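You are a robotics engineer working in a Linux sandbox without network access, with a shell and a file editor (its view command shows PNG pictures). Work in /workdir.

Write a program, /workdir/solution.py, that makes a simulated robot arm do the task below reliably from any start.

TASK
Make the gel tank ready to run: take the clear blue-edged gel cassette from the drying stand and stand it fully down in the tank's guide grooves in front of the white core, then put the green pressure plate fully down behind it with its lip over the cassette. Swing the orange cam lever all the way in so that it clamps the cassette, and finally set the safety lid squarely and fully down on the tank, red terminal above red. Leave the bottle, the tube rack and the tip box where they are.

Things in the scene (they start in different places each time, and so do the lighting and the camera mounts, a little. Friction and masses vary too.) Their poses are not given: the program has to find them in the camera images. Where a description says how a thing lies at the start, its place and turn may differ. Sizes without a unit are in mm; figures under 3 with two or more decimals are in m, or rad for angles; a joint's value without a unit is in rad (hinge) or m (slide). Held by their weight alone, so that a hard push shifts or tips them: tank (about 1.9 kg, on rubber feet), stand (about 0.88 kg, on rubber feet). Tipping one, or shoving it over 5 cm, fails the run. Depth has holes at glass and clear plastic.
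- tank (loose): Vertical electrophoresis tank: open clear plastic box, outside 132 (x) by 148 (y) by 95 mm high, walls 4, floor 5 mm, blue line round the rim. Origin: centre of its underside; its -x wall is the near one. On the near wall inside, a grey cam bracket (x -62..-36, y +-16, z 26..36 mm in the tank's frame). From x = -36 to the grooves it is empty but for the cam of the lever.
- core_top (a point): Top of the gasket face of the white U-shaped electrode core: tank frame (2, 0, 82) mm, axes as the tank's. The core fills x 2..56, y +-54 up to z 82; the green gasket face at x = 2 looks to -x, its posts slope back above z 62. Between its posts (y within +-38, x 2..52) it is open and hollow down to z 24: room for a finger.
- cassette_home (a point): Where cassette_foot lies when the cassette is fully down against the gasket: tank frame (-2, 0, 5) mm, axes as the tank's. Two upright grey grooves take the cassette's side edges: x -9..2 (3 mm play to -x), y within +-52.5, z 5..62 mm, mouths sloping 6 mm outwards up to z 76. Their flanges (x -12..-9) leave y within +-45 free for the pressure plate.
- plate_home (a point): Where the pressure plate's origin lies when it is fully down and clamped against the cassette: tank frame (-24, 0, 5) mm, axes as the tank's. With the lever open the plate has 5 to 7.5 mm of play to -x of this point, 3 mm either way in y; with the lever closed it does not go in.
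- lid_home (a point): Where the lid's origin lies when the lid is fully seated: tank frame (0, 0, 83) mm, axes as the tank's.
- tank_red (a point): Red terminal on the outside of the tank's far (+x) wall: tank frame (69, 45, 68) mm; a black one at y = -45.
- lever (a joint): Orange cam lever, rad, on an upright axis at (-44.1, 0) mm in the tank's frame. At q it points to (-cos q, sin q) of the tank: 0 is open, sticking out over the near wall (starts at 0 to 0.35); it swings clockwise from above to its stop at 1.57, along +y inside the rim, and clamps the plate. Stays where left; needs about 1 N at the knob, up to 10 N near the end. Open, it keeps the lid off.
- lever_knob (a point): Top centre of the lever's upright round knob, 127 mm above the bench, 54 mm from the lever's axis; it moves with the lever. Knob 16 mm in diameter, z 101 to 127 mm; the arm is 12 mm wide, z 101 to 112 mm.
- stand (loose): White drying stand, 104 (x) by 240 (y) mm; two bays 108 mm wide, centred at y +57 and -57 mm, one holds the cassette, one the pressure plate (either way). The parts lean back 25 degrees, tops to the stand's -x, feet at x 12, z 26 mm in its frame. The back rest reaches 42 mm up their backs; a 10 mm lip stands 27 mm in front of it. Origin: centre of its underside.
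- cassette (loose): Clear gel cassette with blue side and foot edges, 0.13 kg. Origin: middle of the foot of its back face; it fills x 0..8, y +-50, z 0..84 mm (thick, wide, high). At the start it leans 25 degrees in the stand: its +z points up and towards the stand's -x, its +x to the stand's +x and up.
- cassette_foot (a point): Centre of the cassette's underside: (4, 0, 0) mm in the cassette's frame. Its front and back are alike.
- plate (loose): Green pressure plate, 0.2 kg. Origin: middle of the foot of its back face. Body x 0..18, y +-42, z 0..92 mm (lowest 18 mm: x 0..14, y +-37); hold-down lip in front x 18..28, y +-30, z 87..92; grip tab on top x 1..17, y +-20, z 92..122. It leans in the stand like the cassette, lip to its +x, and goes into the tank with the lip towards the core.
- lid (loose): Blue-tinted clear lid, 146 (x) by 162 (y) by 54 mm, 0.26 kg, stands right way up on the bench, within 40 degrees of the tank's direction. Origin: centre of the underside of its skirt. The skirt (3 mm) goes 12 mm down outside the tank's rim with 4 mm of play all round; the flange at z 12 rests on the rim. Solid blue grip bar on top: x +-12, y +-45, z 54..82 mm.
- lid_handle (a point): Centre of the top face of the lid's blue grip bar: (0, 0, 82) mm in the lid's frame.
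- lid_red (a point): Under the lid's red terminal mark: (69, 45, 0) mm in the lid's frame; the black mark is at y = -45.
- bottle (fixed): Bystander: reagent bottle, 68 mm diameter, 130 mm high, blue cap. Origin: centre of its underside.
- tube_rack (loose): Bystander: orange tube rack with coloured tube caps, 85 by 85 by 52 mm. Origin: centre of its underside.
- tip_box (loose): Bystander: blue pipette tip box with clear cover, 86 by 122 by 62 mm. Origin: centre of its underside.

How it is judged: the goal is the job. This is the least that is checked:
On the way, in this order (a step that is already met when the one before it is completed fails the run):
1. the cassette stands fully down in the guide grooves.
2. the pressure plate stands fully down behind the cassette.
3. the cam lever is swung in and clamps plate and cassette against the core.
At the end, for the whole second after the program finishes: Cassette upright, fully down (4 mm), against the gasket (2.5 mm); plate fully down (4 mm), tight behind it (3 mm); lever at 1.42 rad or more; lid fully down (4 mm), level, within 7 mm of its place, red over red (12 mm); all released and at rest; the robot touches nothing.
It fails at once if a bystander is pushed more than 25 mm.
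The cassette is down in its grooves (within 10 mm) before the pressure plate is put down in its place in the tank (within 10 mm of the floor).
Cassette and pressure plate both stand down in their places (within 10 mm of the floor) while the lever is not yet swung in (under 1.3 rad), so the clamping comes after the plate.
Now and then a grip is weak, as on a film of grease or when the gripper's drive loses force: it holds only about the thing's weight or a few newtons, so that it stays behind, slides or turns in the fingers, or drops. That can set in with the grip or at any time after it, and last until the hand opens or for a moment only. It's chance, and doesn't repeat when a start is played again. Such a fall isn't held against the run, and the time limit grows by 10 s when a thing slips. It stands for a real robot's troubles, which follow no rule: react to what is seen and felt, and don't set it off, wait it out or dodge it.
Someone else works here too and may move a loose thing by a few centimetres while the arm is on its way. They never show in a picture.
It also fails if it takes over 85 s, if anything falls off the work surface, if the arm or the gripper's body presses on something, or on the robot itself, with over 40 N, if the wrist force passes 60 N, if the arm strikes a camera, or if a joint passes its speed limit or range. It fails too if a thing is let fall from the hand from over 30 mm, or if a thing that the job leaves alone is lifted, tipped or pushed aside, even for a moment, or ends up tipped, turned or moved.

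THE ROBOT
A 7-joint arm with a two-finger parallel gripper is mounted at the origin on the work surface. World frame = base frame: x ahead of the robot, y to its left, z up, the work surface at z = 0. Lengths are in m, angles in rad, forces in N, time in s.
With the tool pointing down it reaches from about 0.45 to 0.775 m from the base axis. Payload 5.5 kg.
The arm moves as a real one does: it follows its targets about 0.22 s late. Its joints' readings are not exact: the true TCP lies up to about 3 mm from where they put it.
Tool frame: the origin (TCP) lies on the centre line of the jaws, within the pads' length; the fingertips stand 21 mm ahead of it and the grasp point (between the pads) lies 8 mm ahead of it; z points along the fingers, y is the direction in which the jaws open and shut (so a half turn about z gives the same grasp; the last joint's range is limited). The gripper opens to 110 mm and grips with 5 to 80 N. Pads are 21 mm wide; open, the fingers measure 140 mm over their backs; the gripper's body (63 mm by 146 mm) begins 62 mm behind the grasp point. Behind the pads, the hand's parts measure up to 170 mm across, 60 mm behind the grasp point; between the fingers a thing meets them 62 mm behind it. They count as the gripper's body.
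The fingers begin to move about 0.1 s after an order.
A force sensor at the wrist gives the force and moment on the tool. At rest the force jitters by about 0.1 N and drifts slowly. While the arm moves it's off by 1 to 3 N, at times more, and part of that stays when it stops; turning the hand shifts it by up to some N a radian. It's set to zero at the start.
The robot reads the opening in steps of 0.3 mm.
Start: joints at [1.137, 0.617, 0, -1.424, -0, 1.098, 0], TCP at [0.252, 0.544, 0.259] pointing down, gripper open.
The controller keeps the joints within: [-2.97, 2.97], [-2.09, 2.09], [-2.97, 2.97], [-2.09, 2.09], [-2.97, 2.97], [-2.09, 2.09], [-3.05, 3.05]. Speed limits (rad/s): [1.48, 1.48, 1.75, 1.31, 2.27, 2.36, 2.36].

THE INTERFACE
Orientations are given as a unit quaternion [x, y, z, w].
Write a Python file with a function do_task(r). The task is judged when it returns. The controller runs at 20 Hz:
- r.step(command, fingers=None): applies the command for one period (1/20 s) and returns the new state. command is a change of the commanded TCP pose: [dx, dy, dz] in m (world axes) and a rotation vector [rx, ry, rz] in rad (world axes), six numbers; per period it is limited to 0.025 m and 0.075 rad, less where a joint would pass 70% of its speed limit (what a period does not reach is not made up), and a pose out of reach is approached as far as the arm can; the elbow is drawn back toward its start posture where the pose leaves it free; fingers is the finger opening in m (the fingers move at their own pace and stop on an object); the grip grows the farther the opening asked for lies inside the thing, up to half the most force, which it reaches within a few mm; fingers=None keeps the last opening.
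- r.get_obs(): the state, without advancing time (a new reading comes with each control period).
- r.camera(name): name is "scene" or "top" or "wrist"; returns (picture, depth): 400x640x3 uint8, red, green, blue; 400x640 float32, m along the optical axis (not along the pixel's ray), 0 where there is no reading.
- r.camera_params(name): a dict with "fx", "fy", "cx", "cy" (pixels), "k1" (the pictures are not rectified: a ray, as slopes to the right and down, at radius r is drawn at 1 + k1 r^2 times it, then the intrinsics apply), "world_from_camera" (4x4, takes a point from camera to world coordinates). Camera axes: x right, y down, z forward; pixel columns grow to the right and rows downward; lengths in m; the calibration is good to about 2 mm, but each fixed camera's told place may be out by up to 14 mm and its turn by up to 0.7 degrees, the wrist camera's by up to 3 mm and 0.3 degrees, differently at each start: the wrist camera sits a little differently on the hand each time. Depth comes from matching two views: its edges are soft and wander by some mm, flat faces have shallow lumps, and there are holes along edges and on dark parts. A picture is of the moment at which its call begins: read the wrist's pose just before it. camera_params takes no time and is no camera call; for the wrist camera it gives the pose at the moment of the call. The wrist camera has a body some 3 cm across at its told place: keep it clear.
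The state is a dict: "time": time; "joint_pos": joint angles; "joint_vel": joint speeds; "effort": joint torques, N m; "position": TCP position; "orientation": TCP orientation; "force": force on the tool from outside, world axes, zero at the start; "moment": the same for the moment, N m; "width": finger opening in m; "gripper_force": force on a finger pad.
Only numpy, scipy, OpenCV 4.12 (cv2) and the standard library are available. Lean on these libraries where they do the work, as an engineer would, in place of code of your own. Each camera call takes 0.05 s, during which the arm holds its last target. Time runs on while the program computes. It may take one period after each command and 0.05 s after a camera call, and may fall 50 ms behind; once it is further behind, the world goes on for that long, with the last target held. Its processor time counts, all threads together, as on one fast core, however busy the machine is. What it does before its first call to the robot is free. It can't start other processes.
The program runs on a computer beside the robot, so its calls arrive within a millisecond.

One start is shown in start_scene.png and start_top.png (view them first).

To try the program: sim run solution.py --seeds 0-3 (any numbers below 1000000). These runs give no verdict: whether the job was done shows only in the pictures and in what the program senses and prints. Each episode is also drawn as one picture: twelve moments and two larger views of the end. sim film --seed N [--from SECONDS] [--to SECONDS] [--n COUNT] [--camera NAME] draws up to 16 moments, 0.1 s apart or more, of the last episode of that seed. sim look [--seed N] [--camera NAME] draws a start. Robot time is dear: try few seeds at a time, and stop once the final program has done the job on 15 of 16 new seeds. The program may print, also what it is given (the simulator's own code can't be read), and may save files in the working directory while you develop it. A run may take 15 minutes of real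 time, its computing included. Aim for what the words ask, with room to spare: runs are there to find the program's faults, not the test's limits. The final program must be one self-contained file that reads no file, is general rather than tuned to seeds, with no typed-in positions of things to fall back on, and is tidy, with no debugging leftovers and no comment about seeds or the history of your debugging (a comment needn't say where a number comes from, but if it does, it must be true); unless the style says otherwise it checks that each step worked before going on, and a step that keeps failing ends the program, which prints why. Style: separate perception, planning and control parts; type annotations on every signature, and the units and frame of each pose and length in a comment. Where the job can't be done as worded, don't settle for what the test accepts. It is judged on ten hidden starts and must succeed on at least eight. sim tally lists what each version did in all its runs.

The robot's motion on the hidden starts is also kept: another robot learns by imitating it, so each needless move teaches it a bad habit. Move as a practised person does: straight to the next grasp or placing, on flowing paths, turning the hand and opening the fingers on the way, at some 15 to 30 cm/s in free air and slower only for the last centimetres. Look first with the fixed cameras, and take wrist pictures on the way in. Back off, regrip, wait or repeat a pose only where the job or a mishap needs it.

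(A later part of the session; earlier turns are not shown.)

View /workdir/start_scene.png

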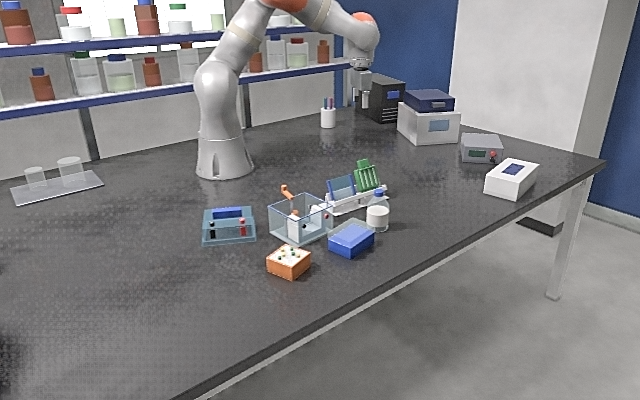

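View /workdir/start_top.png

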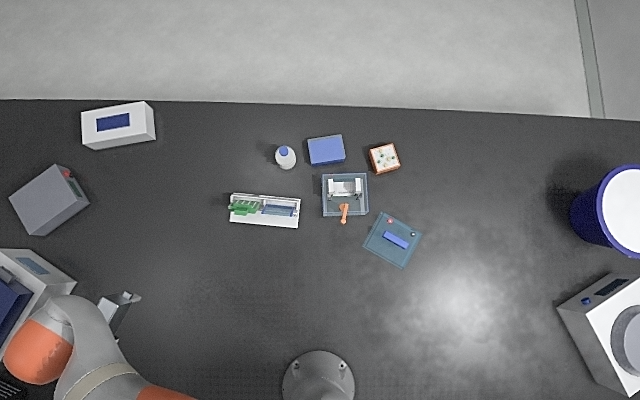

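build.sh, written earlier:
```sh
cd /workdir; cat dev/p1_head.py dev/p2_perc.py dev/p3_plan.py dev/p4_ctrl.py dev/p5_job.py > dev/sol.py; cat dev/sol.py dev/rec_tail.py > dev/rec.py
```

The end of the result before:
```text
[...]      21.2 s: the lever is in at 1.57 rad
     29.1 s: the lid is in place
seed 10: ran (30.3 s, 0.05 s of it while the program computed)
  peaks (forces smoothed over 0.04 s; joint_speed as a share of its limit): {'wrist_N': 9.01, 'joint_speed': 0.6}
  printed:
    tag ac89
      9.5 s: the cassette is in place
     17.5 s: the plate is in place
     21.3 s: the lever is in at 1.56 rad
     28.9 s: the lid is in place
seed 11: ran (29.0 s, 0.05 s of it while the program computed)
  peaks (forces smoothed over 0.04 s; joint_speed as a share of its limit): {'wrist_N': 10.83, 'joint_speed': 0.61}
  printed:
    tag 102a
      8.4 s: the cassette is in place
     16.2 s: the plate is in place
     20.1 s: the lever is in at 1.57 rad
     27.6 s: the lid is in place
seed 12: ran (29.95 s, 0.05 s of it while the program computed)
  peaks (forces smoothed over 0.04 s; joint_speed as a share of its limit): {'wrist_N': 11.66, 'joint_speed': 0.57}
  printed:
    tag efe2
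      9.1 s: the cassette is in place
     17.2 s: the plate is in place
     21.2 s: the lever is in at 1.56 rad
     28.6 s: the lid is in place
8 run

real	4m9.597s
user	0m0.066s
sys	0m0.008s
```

```bash
cd /workdir && sh dev/build.sh; wc dev/p*.py dev/sol.py; cat dev/p1_head.py dev/p2_perc.py
```

```bash
cd /workdir && cat dev/p3_plan.py dev/p4_ctrl.py
```

```bash
cd /workdir && cat dev/p5_job.py; cat dev/rec_tail.py; ls pics data | head -100; sim tally
```

```text
   154   1008   6843 dev/p1_head.py
   420   2939  22145 dev/p2_perc.py
   186   1325   9740 dev/p3_plan.py
   193   1142   9438 dev/p4_ctrl.py
   179    880   8226 dev/p5_job.py
   502   3226  24445 dev/perc.py
     9     27    371 dev/probe0.py
    29     70   1625 dev/probe1.py
    20     73   1088 dev/probe2.py
    10     37    507 dev/probe3.py
  1132   7294  56392 dev/sol.py
  2834  18021 140820 total
"""Make a gel tank ready to run: cassette in, pressure plate in, lever shut, lid on.

Conventions
    Lengths are in m, angles in rad, times in s and forces in N, unless marked mm or px.
    A Pose is a 4x4 matrix that takes points from a thing's own frame to the world frame
    (the robot's base); one named a_from_b takes points from frame b to frame a.

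Parts
    Models       box models of the things, from their descriptions
    Perception   pictures -> poses
    Planning     poses -> grasps and routes
    Control      routes -> robot commands, guarded by the force sensor
    Job          the steps in order, each checked and, after a mishap, tried again
"""
from __future__ import annotations

from collections import deque
from dataclasses import dataclass
from functools import cached_property, lru_cache
from itertools import product
from typing import Any, Callable, Sequence

import cv2
import numpy as np
from scipy.ndimage import map_coordinates
from scipy.optimize import least_squares
from scipy.spatial.transform import Rotation

cv2.setNumThreads(1)

Array = np.ndarray
Pose = np.ndarray
MM = 1e-3


class Mishap(Exception):
    """A step did not go as planned; the message says how."""


def make_pose(position: Sequence[float] = (0, 0, 0), turn: Sequence[float] = (0, 0, 0)) -> Pose:
    """Pose from a position (m) and a rotation vector (rad), both in the parent frame."""
    pose = np.eye(4)
    pose[:3, :3] = cv2.Rodrigues(np.array(turn, float))[0]
    pose[:3, 3] = position
    return pose


def inverse(pose: Pose) -> Pose:
    return np.linalg.inv(pose)


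def transform(pose: Pose, points: Array) -> Array:
    """Points (..., 3; m) taken from the pose's own frame to its parent frame."""
    return points @ pose[:3, :3].T + pose[:3, 3]


def shifted(pose: Pose, offset: Sequence[float]) -> Pose:
    """The pose moved by an offset (m) along the parent frame's axes."""
    return make_pose(offset) @ pose


def at_height(pose: Pose, z: float) -> Pose:
    """The pose moved straight up or down to the height z (m, world)."""
    return shifted(pose, (0, 0, z - pose[2, 3]))


def turn_between(a: Pose, b: Pose) -> Array:
    """Rotation vector (rad, world axes) that turns a into b."""
    return Rotation.from_matrix(b[:3, :3] @ a[:3, :3].T).as_rotvec()


def blend(a: Pose, b: Pose, share: float) -> Pose:
    """The pose that share of the way from a to b."""
    change = inverse(a) @ b
    return a @ make_pose(share * change[:3, 3], share * turn_between(np.eye(4), change))


def distance(a: Pose, b: Pose) -> float:
    """Distance (m) between two poses' origins."""
    return float(np.linalg.norm(a[:3, 3] - b[:3, 3]))


# ======================================================================================
# Models
# ======================================================================================

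class Shape:
    """A union of boxes, each given as (x0, x1, y0, y1, z0, z1) in mm in the thing's frame."""

    def __init__(self, *boxes: Sequence[float]) -> None:
        limits = np.array(boxes, float).reshape(-1, 3, 2) * MM
        self.centres, self.halves = limits.mean(2), np.ptp(limits, axis=2) / 2  # m
        self.corners = np.array([c + h * s for c, h in zip(self.centres, self.halves)
                                 for s in product((-1, 1), repeat=3)])  # m
        tops = self.centres + self.halves * (0, 0, 1)
        self.tops = tops[tops[:, 2] == tops[:, 2].max()]  # middles of the highest faces (m)
        points, outwards = [], []
        for (centre, half), axis, signs in product(zip(self.centres, self.halves), range(3),
                                                   product((-1.0, 1.0), repeat=2)):
            outward = np.insert(signs, axis, 0)
            count = max(2, round(2 * half[axis] / (4 * MM)))
            for along in (2 * np.arange(count) + 1) / count - 1:
                points.append(centre + half * (outward + along * np.eye(3)[axis]))
                outwards.append(outward)
        self.edge_points, self.edge_outwards = np.array(points), np.array(outwards)  # m; unit

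    def cast(self, eye: Array, targets: Array) -> Array:
        """Where rays from eye to targets (m, own frame) first hit: 1 at the target, inf if never."""
        rays = (targets - eye)[:, None] + 1e-12
        middle, half = (self.centres - eye) / rays, np.abs(self.halves / rays)
        enter, leave = (middle - half).max(2), (middle + half).min(2)
        return np.where(enter < leave, enter, np.inf).min(1)

    def outline(self, eye: Array) -> Array:
        """Edge points (m, own frame) on the silhouette as seen from eye (m, own frame)."""
        beside = self.edge_points + 0.3 * MM * self.edge_outwards
        return self.edge_points[np.isinf(self.cast(eye, beside))]

    def gap(self, points: Array) -> Array:
        """Signed distance (m) of points (m, own frame) from the surface."""
        over = np.abs(points[:, None] - self.centres) - self.halves
        return (np.linalg.norm(np.maximum(over, 0), axis=2) + np.minimum(over.max(2), 0)).min(1)


CASSETTE_BODY = Shape((-0.2, 8.2, -50, 50, 0, 84.5))  # its blue edges stand a little proud
CASSETTE_EDGES = Shape((-0.2, 8.2, -50, -43, 0, 84.5), (-0.2, 8.2, 43, 50, 0, 84.5), (0, 8, -43, 43, 0, 7))
CASSETTE_PANE = Shape((0, 8, -43, 43, 7, 84))
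PLATE_BODY = Shape((0, 18, -42, 42, 18, 92), (0, 14, -37, 37, 0, 18),
                   (18, 28, -30, 30, 87, 92), (1, 17, -20, 20, 92, 122))
LID_BAR = Shape((-11.3, 11.3, -44.3, 44.3, 54, 82))  # its rounded edges make it look this narrow
LID_COVER = Shape((-73, 73, -81, 81, 0, 15), (-66, 66, -74, 74, 15, 54))
STAND_BODY = Shape((-52, 52, -120, 120, 0, 7), (5, 38, -116, 116, 7, 38), (-10, 5, -116, 116, 7, 55))
TANK_CORE = Shape((2, 54, -54, -38, 5, 82), (2, 54, 38, 54, 5, 82), (2, 52, -38, 38, 5, 24))
TANK_BOX = Shape((-66, 66, -74, 74, 0, 5), (-66, -62, -74, 74, 0, 95), (62, 66, -74, 74, 0, 95),
                 (-66, 66, -74, -70, 0, 95), (-66, 66, 70, 74, 0, 95))
# Points along the middle of the blue line round the rim (m, tank frame).
RIM_LINE = MM * np.array([(x, y, 95.0) for x in (-66.25, 66.25) for y in np.linspace(-69, 69, 30)]
                         + [(x, y, 95.0) for y in (-74.1, 74.1) for x in np.linspace(-61, 61, 27)])

LEAN = np.radians(25)  # of the parts in the stand
BAY_X, BAY_Y, BAY_Z = 12 * MM, 57 * MM, 26 * MM  # of a part's foot in the +y bay, stand frame
LEVER_AXIS = np.array([-44.1, 0, 0]) * MM  # tank frame
LEVER_LENGTH = 54 * MM  # from the axis to the knob
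LEVER_STOP = 1.57
LEVER_CLAMPED = 1.48  # least angle that is taken for swung in
KNOB_DIAMETER = 16 * MM
FINGERTIP = 21 * MM  # along z, tool frame


def stand_from_bay(side: float) -> Pose:
    """Pose of a part leaning in the stand's +y (side 1) or -y (side -1) bay."""
    return make_pose((BAY_X, side * BAY_Y, BAY_Z), (0, -LEAN, 0))


# ======================================================================================
# Perception
# ======================================================================================

HEIGHT_PX, WIDTH_PX = 400, 640
WORK_ZONE = np.array([[0.3, -0.58, -0.04], [0.92, 0.58, 0.17]])  # box round the job (m, world)


@dataclass(frozen=True)
class Doubt:
    """How far a thing may be from a guess, in axes whose x-y plane is the one it can slide in."""
    spread: tuple[float, ...]  # usual error along (m) and about (rad) x, y and z; 0 holds it fixed
    slide: float  # largest shift along x and y (m)
    turn: float  # largest turn about z (rad)


ON_BENCH = Doubt((0.01, 0.01, 0, 0, 0, 0.05), 0.065, 0.28)  # world axes
DISTURBED = Doubt((0.01, 0.01, 0.01, 0.1, 0.1, 0.1), 0.03, 0.21)  # world axes
IN_HAND = Doubt((0.005, 0.005, 0.001, 0.004, 0.004, 0.05), 0.025, 0.63)  # z along the jaws


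@lru_cache
def pixel_rays(fx: float, fy: float, cx: float, cy: float, k1: float) -> Array:
    """Each pixel's ray in the camera frame, scaled to a depth of 1."""
    drawn = np.dstack(np.meshgrid((np.arange(WIDTH_PX) - cx) / fx, (np.arange(HEIGHT_PX) - cy) / fy))
    drawn = drawn.astype(np.float32)
    radii = np.linspace(0, 1.6, 200)
    drawn_radius = np.hypot(drawn[..., 0], drawn[..., 1])
    scale = np.interp(drawn_radius, radii * (1 + k1 * radii ** 2), 1 / (1 + k1 * radii ** 2))
    return np.dstack([drawn * scale[..., None], np.ones_like(scale)]).astype(np.float32)


def kernel(width: int, height: int | None = None) -> Array:
    return np.ones((height or width, width), np.uint8)


class View:
    """One colour and depth picture, with the poses (world) of camera and tool at its moment."""

    def __init__(self, rgb: Array, depth: Array, params: dict[str, Any], camera: Pose, tool: Pose) -> None:
        self.rgb, self.depth, self.camera, self.tool = rgb, depth, camera, tool
        self.lens = tuple(float(params[key]) for key in ("fx", "fy", "cx", "cy", "k1"))
        self.from_world = inverse(camera)
        self.valid = depth > 0

    def points_in(self, frame: Pose) -> Array:
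        """Each pixel's point (m) in the given frame; meaningless where there is no depth."""
        return cv2.transform(pixel_rays(*self.lens) * self.depth[..., None], (inverse(frame) @ self.camera)[:3])

    @cached_property
    def points(self) -> Array:
        """Each pixel's point (m, world)."""
        return self.points_in(np.eye(4))

    @cached_property
    def bench(self) -> Array:
        """The bench as this picture has it: (a, b, c) of z = a x + b y + c (m, world)."""
        points = self.points[::8, ::8][self.valid[::8, ::8]].astype(float)
        points = points[np.all((points > WORK_ZONE[0] - [0.2, 0.2, 0]) & (points < WORK_ZONE[1]), axis=1)]
        points = points[points[:, 2] < 0.03]
        if len(points) < 100:
            return np.zeros(3)
        rows = np.c_[points[:, :2], np.ones(len(points))]
        plane = np.array([0, 0, np.median(points[:, 2])])
        for _ in range(3):
            error = np.abs(rows @ plane - points[:, 2])
            near = error <= 3 * np.median(error)
            plane = np.linalg.lstsq(rows[near], points[near, 2], rcond=None)[0]
        return plane

    def on_bench(self, pose: Pose) -> Pose:
        """The pose (world) with its origin put on the bench."""
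        return at_height(pose, self.bench @ (pose[0, 3], pose[1, 3], 1))

    @cached_property
    def heights(self) -> Array:
        """Each pixel's height above the bench (m), NaN where there is no depth."""
        a, b, c = self.bench
        return np.where(self.valid, cv2.transform(self.points, np.array([[-a, -b, 1, -c]])), np.nan)

    @cached_property
    def channels(self) -> Sequence[Array]:
        """Red, green and blue, balanced on the grey that fills most of a picture."""
        sample = self.rgb[::8, ::8].reshape(-1, 3) + 1.0
        cast = np.median(sample / sample.mean(1, keepdims=True), axis=0)
        return [channel * np.float32(1 / share) for channel, share in zip(cv2.split(self.rgb), cast)]

    @cached_property
    def blue(self) -> Array:
        """Strength of the solid blue; the greener tint of clear plastic comes out negative."""
        r, g, b = self.channels
        return np.minimum(b - g, b + r - 2 * g)

    @cached_property
    def tint(self) -> Array:
        """Strength of any blue, solid or clear."""
        r, _, b = self.channels
        return b - r

    @cached_property
    def green(self) -> Array:
        r, g, b = self.channels
        return g - np.maximum(r, b)

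    @cached_property
    def orange(self) -> Array:
        r, g, b = self.channels
        return np.minimum(r - g, 2 * (g - b))

    @cached_property
    def nearest(self) -> Array:
        """The least depth (m) around each pixel."""
        return cv2.erode(np.where(self.valid, self.depth, np.float32(9)), kernel(7))

    def pixels(self, x: Array, y: Array, z: Array) -> tuple[Array, Array]:
        """Column and row (px) of points (m, camera frame)."""
        fx, fy, cx, cy, k1 = self.lens
        z = np.maximum(z, 0.01)
        x, y = x / z, y / z
        scale = 1 + k1 * np.minimum(x * x + y * y, 2)
        return fx * x * scale + cx, fy * y * scale + cy

    def index(self, x: Array, y: Array, z: Array) -> tuple[Array, Array]:
        """Flat pixel index of points (m, camera frame), and whether they are in the picture."""
        u, v = self.pixels(x, y, z)
        inside = (u > 2) & (u < WIDTH_PX - 3) & (v > 2) & (v < HEIGHT_PX - 3)
        return np.where(inside, (v + 0.5).astype(np.int32) * WIDTH_PX + (u + 0.5).astype(np.int32), 0), inside


def calibrate_mount(view: View) -> Array:
    """Correction (m, tool frame) to the wrist camera's told place, from the wide-open fingers."""
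    x, y, z = (view.points_in(view.tool)[view.valid & (view.depth < 0.2)] / MM).T  # mm, tool frame
    side_x, pad_end_z = -10.5, -5.0  # the fingers' side faces and the pads' rear ends
    error_x = np.median(x[(np.abs(np.abs(y) - 63) < 4) & (np.abs(z) < 14)]) - side_x
    inner = np.abs(x - error_x) < 6
    faces = [np.median(y[inner & (np.abs(z - 8) < 7) & (np.abs(y - side * 55) < 7)]) for side in (-1, 1)]
    error_y, half_opening = np.mean(faces), np.ptp(faces) / 2
    ledge = inner & (np.abs(np.abs(y - error_y) - half_opening - 1.6) < 0.7) & (np.abs(z - pad_end_z) < 7)
    error = np.array([error_x, error_y, np.median(z[ledge]) - pad_end_z])
    return -np.clip(np.nan_to_num(error), -5, 5) * MM


def steps(span: float, step: float) -> Array:
    """Values from -span to span, a step apart."""
    return np.arange(-round(span / step), round(span / step) + 1) * step


def search(view: View, points: Array, cost: Callable[[Array, Array, Array], Array],
           axes: Pose, shifts: Array, turns: Array) -> tuple[Pose, float]:
    """The best motion (world) of points (m, world) in the x-y plane of axes (world), and its mean cost.

    Tries each turn (rad) with each shift (m) along x and y. cost takes the moved points' pixel
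    index, whether they are in the picture, and their depth (m).
    """
    offsets = np.array([(x, y) for x in shifts for y in shifts]) @ axes[:3, :2].T
    spins = [axes @ make_pose(turn=(0, 0, turn)) @ inverse(axes) for turn in turns]
    slid = (offsets @ view.from_world[:3, :3].T).astype(np.float32)
    costs = np.empty((len(spins), len(offsets)))
    for row, spin in zip(costs, spins):
        spun = transform(view.from_world @ spin, points).astype(np.float32)
        x, y, z = (spun[:, axis] + slid[:, axis, None] for axis in range(3))
        row[:] = cost(*view.index(x, y, z), z).mean(1)
    best, offset = np.unravel_index(np.argmin(costs + 0.5 * np.linalg.norm(offsets, axis=1)), costs.shape)
    return shifted(spins[best], offsets[offset]), float(costs[best, offset])


def thinned(points: Array, most: int) -> Array:
    return points[np.linspace(0, len(points) - 1, min(most, len(points))).astype(int)]


# ---- Rough poses from the top camera: the depth picture, with its holes at clear plastic ----

Piece = tuple[Shape, Pose, bool]  # shape, its pose in the thing's frame, whether it is clear


def match_depth(view: View, pieces: Sequence[Piece], guess: Pose, pivot: Array, turn: float) -> tuple[Pose, float]:
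    """Pose (world) within 2.5 cm and a turn (rad) about the pivot (m, world) of the guess that
    best explains the depth picture, and its mismatch from 0 to 1."""
    corners = np.vstack([transform(pose, shape.corners) for shape, pose, _ in pieces])
    low, high = corners.min(0) - 0.02, corners.max(0) + 0.02
    grid = np.array([(x, y, 0) for x in np.arange(low[0], high[0], 0.011) for y in np.arange(low[1], high[1], 0.011)])
    is_clear = np.array([False] + [clear for _, _, clear in pieces])
    depth, mismatch = view.depth.ravel(), 1.0
    for shifts, turns in ((steps(0.024, 0.008), steps(turn, 0.1)), (steps(0.006, 0.002), steps(0.08, 0.02))):
        eye, targets = view.camera[:3, 3], transform(view.on_bench(guess), grid)
        frames = [inverse(view.on_bench(guess) @ pose) for _, pose, _ in pieces]
        hits = np.array([np.ones(len(grid))] + [shape.cast(transform(frame, eye), transform(frame, targets))
                                                for (shape, _, _), frame in zip(pieces, frames)])
        clear = is_clear[hits.argmin(0)]

        def cost(index: Array, inside: Array, z: Array) -> Array:
            seen = depth[index]
            return np.where(clear, seen > 0, np.minimum(np.abs(seen - z) / 0.03, 1))

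        points = eye + hits.min(0)[:, None] * (targets - eye)
        motion, mismatch = search(view, points, cost, make_pose(pivot), shifts, turns)
        guess, pivot = motion @ guess, transform(motion, pivot)
    return view.on_bench(guess), mismatch


def blob_centres(view: View, mask: Array, least: int) -> list[Array]:
    """Centres (m, world) of the mask's blobs of at least so many px in the work zone, largest first."""
    zone = cv2.inRange(view.points, tuple(WORK_ZONE[0]), tuple(WORK_ZONE[1])) > 0
    count, labels, stats, _ = cv2.connectedComponentsWithStats((mask & zone & view.valid).astype(np.uint8))
    order = sorted(range(1, count), key=lambda label: -stats[label, cv2.CC_STAT_AREA])
    return [view.points[labels == label].mean(0, dtype=float) for label in order
            if stats[label, cv2.CC_STAT_AREA] >= least]


def best_match(name: str, matches: Sequence[tuple[Pose, float]]) -> Pose:
    pose, mismatch = min(matches, key=lambda match: match[1], default=(np.eye(4), 1.0))
    if mismatch > 0.4:
        raise Mishap(f"the top camera does not show the {name}")
    return pose


def survey_tank(view: View) -> Pose:
    """Rough pose (world) of the empty tank, sought beside its orange lever."""
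    pieces = [(TANK_CORE, np.eye(4), False), (TANK_BOX, np.eye(4), True)]
    lever_middle = LEVER_AXIS + LEVER_LENGTH * np.array([-0.6, 0.1, 0])  # m, tank frame
    return best_match("tank", [match_depth(view, pieces, make_pose(lever - lever_middle), lever, 1.0)
                               for lever in blob_centres(view, (view.orange > 20) & (view.heights > 0.08), 15)[:2]])


def survey_stand(view: View) -> tuple[Pose, Pose]:
    """Rough poses (world) of cassette and plate, from the stand sought under the green plate."""
    matches, plates = [], blob_centres(view, colour_mask(view, view.green, 6) & (view.heights > 0.075), 40)
    for plate, side in product(plates[:1], (1, -1)):
        pieces = [(STAND_BODY, np.eye(4), False), (PLATE_BODY, stand_from_bay(side), False),
                  (CASSETTE_PANE, stand_from_bay(-side), True)]
        plate_top = transform(stand_from_bay(side), np.array([12, 0, 98]) * MM)  # m, stand frame
        stand, mismatch = match_depth(view, pieces, make_pose(plate - plate_top), plate, 1.0)
        matches.append((np.array([stand @ stand_from_bay(-side), stand @ stand_from_bay(side)]), mismatch))
    cassette, plate = best_match("stand with cassette and plate", matches)
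    return cassette, plate


def survey_lid(view: View, tank: Pose) -> Pose:
    """Rough pose (world) of the lid, sought under things as high as its bar amid clear plastic."""
    pieces = [(LID_BAR, np.eye(4), False), (LID_COVER, np.eye(4), True)]
    amid_holes = cv2.blur((~view.valid).astype(np.float32), (25, 25)) > 0.45
    bars = blob_centres(view, amid_holes & (np.abs(view.heights - 0.08) < 0.018), 80)
    return best_match("lid", [match_depth(view, pieces, shifted(tank, bar - tank[:3, 3]), bar, 0.9)
                              for bar in bars[:3] if np.linalg.norm((bar - tank[:3, 3])[:2]) > 0.1])


# ---- Exact poses from the wrist camera: the model's outline laid on the picture's ----

@dataclass
class Evidence:
    """What a picture shows of one thing."""
    distances: Array  # per pixel, to the thing's outline (px; signed, or not)
    front: Array  # per pixel, depth (m) of anything else that may hide the thing
    outline: Callable[[Array], Array]  # eye -> the model's outline (m, thing's frame)
    least_shown: float  # share of the outline that must be in sight to fix the pose
    shape: Shape | None = None  # of what gives depth
    surface: Array | None = None  # depth points (m, world) that may lie on it


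def distance_to(mask: Array) -> Array:
    return cv2.distanceTransform((~mask).astype(np.uint8), cv2.DIST_L2, 5)


def colour_mask(view: View, strength: Array, least: float) -> Array:
    """Pixels of a colour, beyond the cast that the light gives to bright things.

    The edge is put where the colour has faded to half.
    """
    return (strength > least + 0.09 * view.channels[0]) & (strength > 0.5 * cv2.dilate(strength, kernel(5)))


def solid_evidence(view: View, mask: Array, body: Shape, opaque: Shape) -> Evidence:
    """Evidence from the mask of a body, of which the opaque boxes give depth."""
    mask = cv2.morphologyEx(mask.astype(np.uint8), cv2.MORPH_CLOSE, kernel(5)) > 0
    inner = cv2.erode((mask & view.valid).astype(np.uint8), kernel(5)) > 0
    others = view.valid & (cv2.dilate(mask.astype(np.uint8), kernel(7)) == 0)
    front = cv2.erode(np.where(others, view.depth, np.float32(9)), kernel(13))
    distances = np.where(mask, 0.5 - distance_to(~mask), distance_to(mask) - 0.5)
    surface = thinned(view.points[inner], 4000).astype(float)
    surface = surface[np.unique(np.round(surface / (3 * MM)) @ (1, 1e3, 1e6), return_index=True)[1]]
    return Evidence(distances, front, body.outline, 0.25, opaque, surface)


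def see_cassette(view: View, guess: Pose) -> Evidence:
    """The blue edges and tinted pane, and by their depth the edges' faces that reflections turn grey."""
    faces = cv2.inRange(view.points_in(guess), (-1.5 * MM, -52 * MM, 45 * MM), (9.5 * MM, 52 * MM, 84 * MM)) > 0
    mask = colour_mask(view, view.tint, 17) | (faces & view.valid & (view.tint > 3))
    return solid_evidence(view, mask, CASSETTE_BODY, CASSETTE_EDGES)


def see_plate(view: View, guess: Pose) -> Evidence:
    """The green, and by its depth the ribbed front face, which reflections can turn grey."""
    face = cv2.inRange(view.points_in(guess), (10 * MM, -41 * MM, 19 * MM), (22 * MM, 41 * MM, 87 * MM)) > 0
    mask = colour_mask(view, view.green, 6) | (face & view.valid)
    return solid_evidence(view, mask, PLATE_BODY, PLATE_BODY)


def see_lid(view: View, guess: Pose) -> Evidence:
    """The bar by its depth amid the holes of the clear cover, since glare can hide its colour."""
    level = np.abs(view.points_in(guess)[..., 2] - 68 * MM) < 22 * MM
    in_tool = view.points_in(view.tool)
    fingers = (in_tool[..., 2] < FINGERTIP + 3 * MM) & (view.blue < 12)
    return solid_evidence(view, view.valid & level & ~fingers, LID_BAR, LID_BAR)


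def see_tank(view: View, guess: Pose) -> Evidence:
    """The crest of the thin blue line round the rim, smoothed along it to show through the lid."""
    crest = np.zeros(view.depth.shape, bool)
    for across, along in ((1, 0), (0, 1)):
        blue = cv2.GaussianBlur(view.blue, (0, 0), sigmaX=1 + 2 * along, sigmaY=1 + 2 * across)
        ridge = cv2.morphologyEx(blue, cv2.MORPH_TOPHAT, kernel(1 + 16 * across, 1 + 16 * along))
        strongest = cv2.dilate(ridge, kernel(1 + 60 * across, 1 + 60 * along))
        peaks = (ridge > 1.6) & (ridge > 0.35 * strongest) & (blue >= cv2.dilate(blue, kernel(1 + 6 * across, 1 + 6 * along)))
        _, labels, stats, _ = cv2.connectedComponentsWithStats(peaks.astype(np.uint8))
        crest |= peaks & (stats[:, cv2.CC_STAT_AREA] >= 18)[labels]
    return Evidence(distance_to(crest), view.nearest, lambda eye: RIM_LINE, 0.4)


def slide_into_place(view: View, evidence: Evidence, guess: Pose, axes: Pose, doubt: Doubt) -> Pose:
    """The motion (world) within the doubt that best lays the guess (world) on the evidence."""
    outline = thinned(evidence.outline(transform(inverse(guess), view.camera[:3, 3])), 56)
    tops = np.zeros((0, 3)) if evidence.shape is None else np.resize(evidence.shape.tops, (12, 3))
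    points, is_top = transform(guess, np.vstack([outline, tops])), np.arange(len(outline) + len(tops)) >= len(outline)
    distances, front, depth = np.abs(evidence.distances).ravel(), evidence.front.ravel(), view.depth.ravel()

    def cost(index: Array, inside: Array, z: Array) -> Array:
        miss = np.where(is_top, np.abs(depth[index] - z) / 2, distances[index] * z / view.lens[0])  # m
        return np.where(inside & (front[index] > z - 0.01), np.minimum(miss / (6 * MM), 1), 0.55)

    rough, _ = search(view, points, cost, axes, steps(doubt.slide, 0.005), steps(doubt.turn, 0.07))
    fine, _ = search(view, transform(rough, points), cost, rough @ axes, steps(0.004, 0.002), steps(0.05, 0.025))
    return fine @ rough


def fit(view: View, evidence: Evidence, guess: Pose, axes: Pose, doubt: Doubt) -> tuple[Pose, float]:
    """The pose (world) next to the guess (world) that fits the evidence, and their agreement from 0 to 1."""
    outline = evidence.outline(transform(inverse(guess), view.camera[:3, 3]))
    x, y, z = transform(view.from_world @ guess, outline).T
    index, inside = view.index(x, y, z)
    shown = inside & (evidence.front.ravel()[index] > z - 0.008)
    if shown.sum() < max(12, evidence.least_shown * len(outline)) or np.ptp(outline[shown, 1]) < 0.03:
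        return guess, 0.0
    outline, surface = thinned(outline[shown], 120), evidence.surface
    if evidence.shape is not None:
        surface = thinned(surface[evidence.shape.gap(transform(inverse(guess), surface)) < 0.008], 150)
    spread = np.array(doubt.spread)
    in_axes = inverse(axes) @ guess

    def pose_at(scaled: Array) -> Pose:
        change = np.zeros(6)
        change[spread > 0] = scaled * spread[spread > 0]
        return axes @ make_pose(change[:3], change[3:]) @ in_axes

    def misses(pose: Pose) -> Array:
        """Distance (px) of each outline point from the outline in the picture."""
        u, v = view.pixels(*transform(view.from_world @ pose, outline).T)
        return map_coordinates(evidence.distances, [v, u], order=1, mode="nearest", output=float)

    def gaps(pose: Pose) -> Array:
        """Distance (m) of each depth point from the shape."""
        return np.zeros(0) if evidence.shape is None else evidence.shape.gap(transform(inverse(pose), surface))

    def residuals(scaled: Array) -> Array:
        pose = pose_at(scaled)
        return np.r_[robust(misses(pose) / 1.5), 0.7 * robust(gaps(pose) / MM), scaled]

    pose = pose_at(least_squares(residuals, np.zeros(np.count_nonzero(spread)), method="lm",
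                                 ftol=1e-3, xtol=1e-3, x_scale=1.0).x)
    if evidence.shape is not None and np.sum(np.abs(gaps(pose)) < 2 * MM) < 6:
        return pose, 0.0
    tolerance = max(2.5, 1.6 * MM * view.lens[0] / np.median(z))  # px
    return pose, float(np.mean(np.abs(misses(pose)) < tolerance))


def robust(errors: Array) -> Array:
    """Residuals whose squares are the Cauchy loss of the errors."""
    return np.sign(errors) * np.sqrt(np.log1p(errors ** 2))


def locate(view: View, see: Callable[[View, Pose], Evidence], guess: Pose, doubt: Doubt,
           axes: Pose | None = None) -> Pose | None:
    """Pose (world) of a thing within the doubt of the guess (world), or None if it is not seen there.

    The doubt is in the given axes (world), else in the world's, put at the guess.
    """
    axes = make_pose(guess[:3, 3]) if axes is None else axes
    evidence = see(view, guess)
    pose, agreement = fit(view, evidence, guess, axes, doubt)
    if agreement < 0.9:
        motion = slide_into_place(view, evidence, guess, axes, doubt)
        if evidence.shape is not None:  # its mask was made with the guess's help
            evidence = see(view, motion @ guess)
        other, other_agreement = fit(view, evidence, motion @ guess, motion @ axes, doubt)
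        if other_agreement > agreement + 0.08:
            pose, agreement = other, other_agreement
    return pose if agreement > (0.62 if distance(pose, guess) < 4 * MM else 0.8) else None


def top_is_at(view: View, pose: Pose, top: Sequence[float]) -> bool:
    """Whether depth shows a part's top face where it would be at the pose (world).

    top is a patch of that face, (x0, x1, y0, y1, z) in mm in the part's frame, and its mirror in y.
    """
    x, y, z = (view.points_in(pose)[view.valid] / MM).T
    x0, x1, y0, y1, height = top
    errors = z[(x > x0) & (x < x1) & (np.abs(y) > y0) & (np.abs(y) < y1) & (np.abs(z - height) < 12)] - height
    return len(errors) >= 15 and np.mean(np.abs(errors) < 2.5) > 0.7


def lever_angle(view: View, tank: Pose) -> float | None:
    """The lever's angle (rad) from the orange points above the rim of the tank (world)."""
    points = transform(inverse(tank), view.points[view.valid & (view.orange > 20)]) - LEVER_AXIS
    radius = np.hypot(points[:, 0], points[:, 1])
    top = np.where(radius > LEVER_LENGTH - KNOB_DIAMETER / 2, 127 * MM, 112 * MM)  # of knob and arm
    points = points[(np.abs(points[:, 2] - top) < 1.5 * MM) & (radius > 0.025) & (radius < 0.064)]
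    if len(points) < 150:
        return None
    return float(np.median(np.arctan2(points[:, 1], -points[:, 0])))
```

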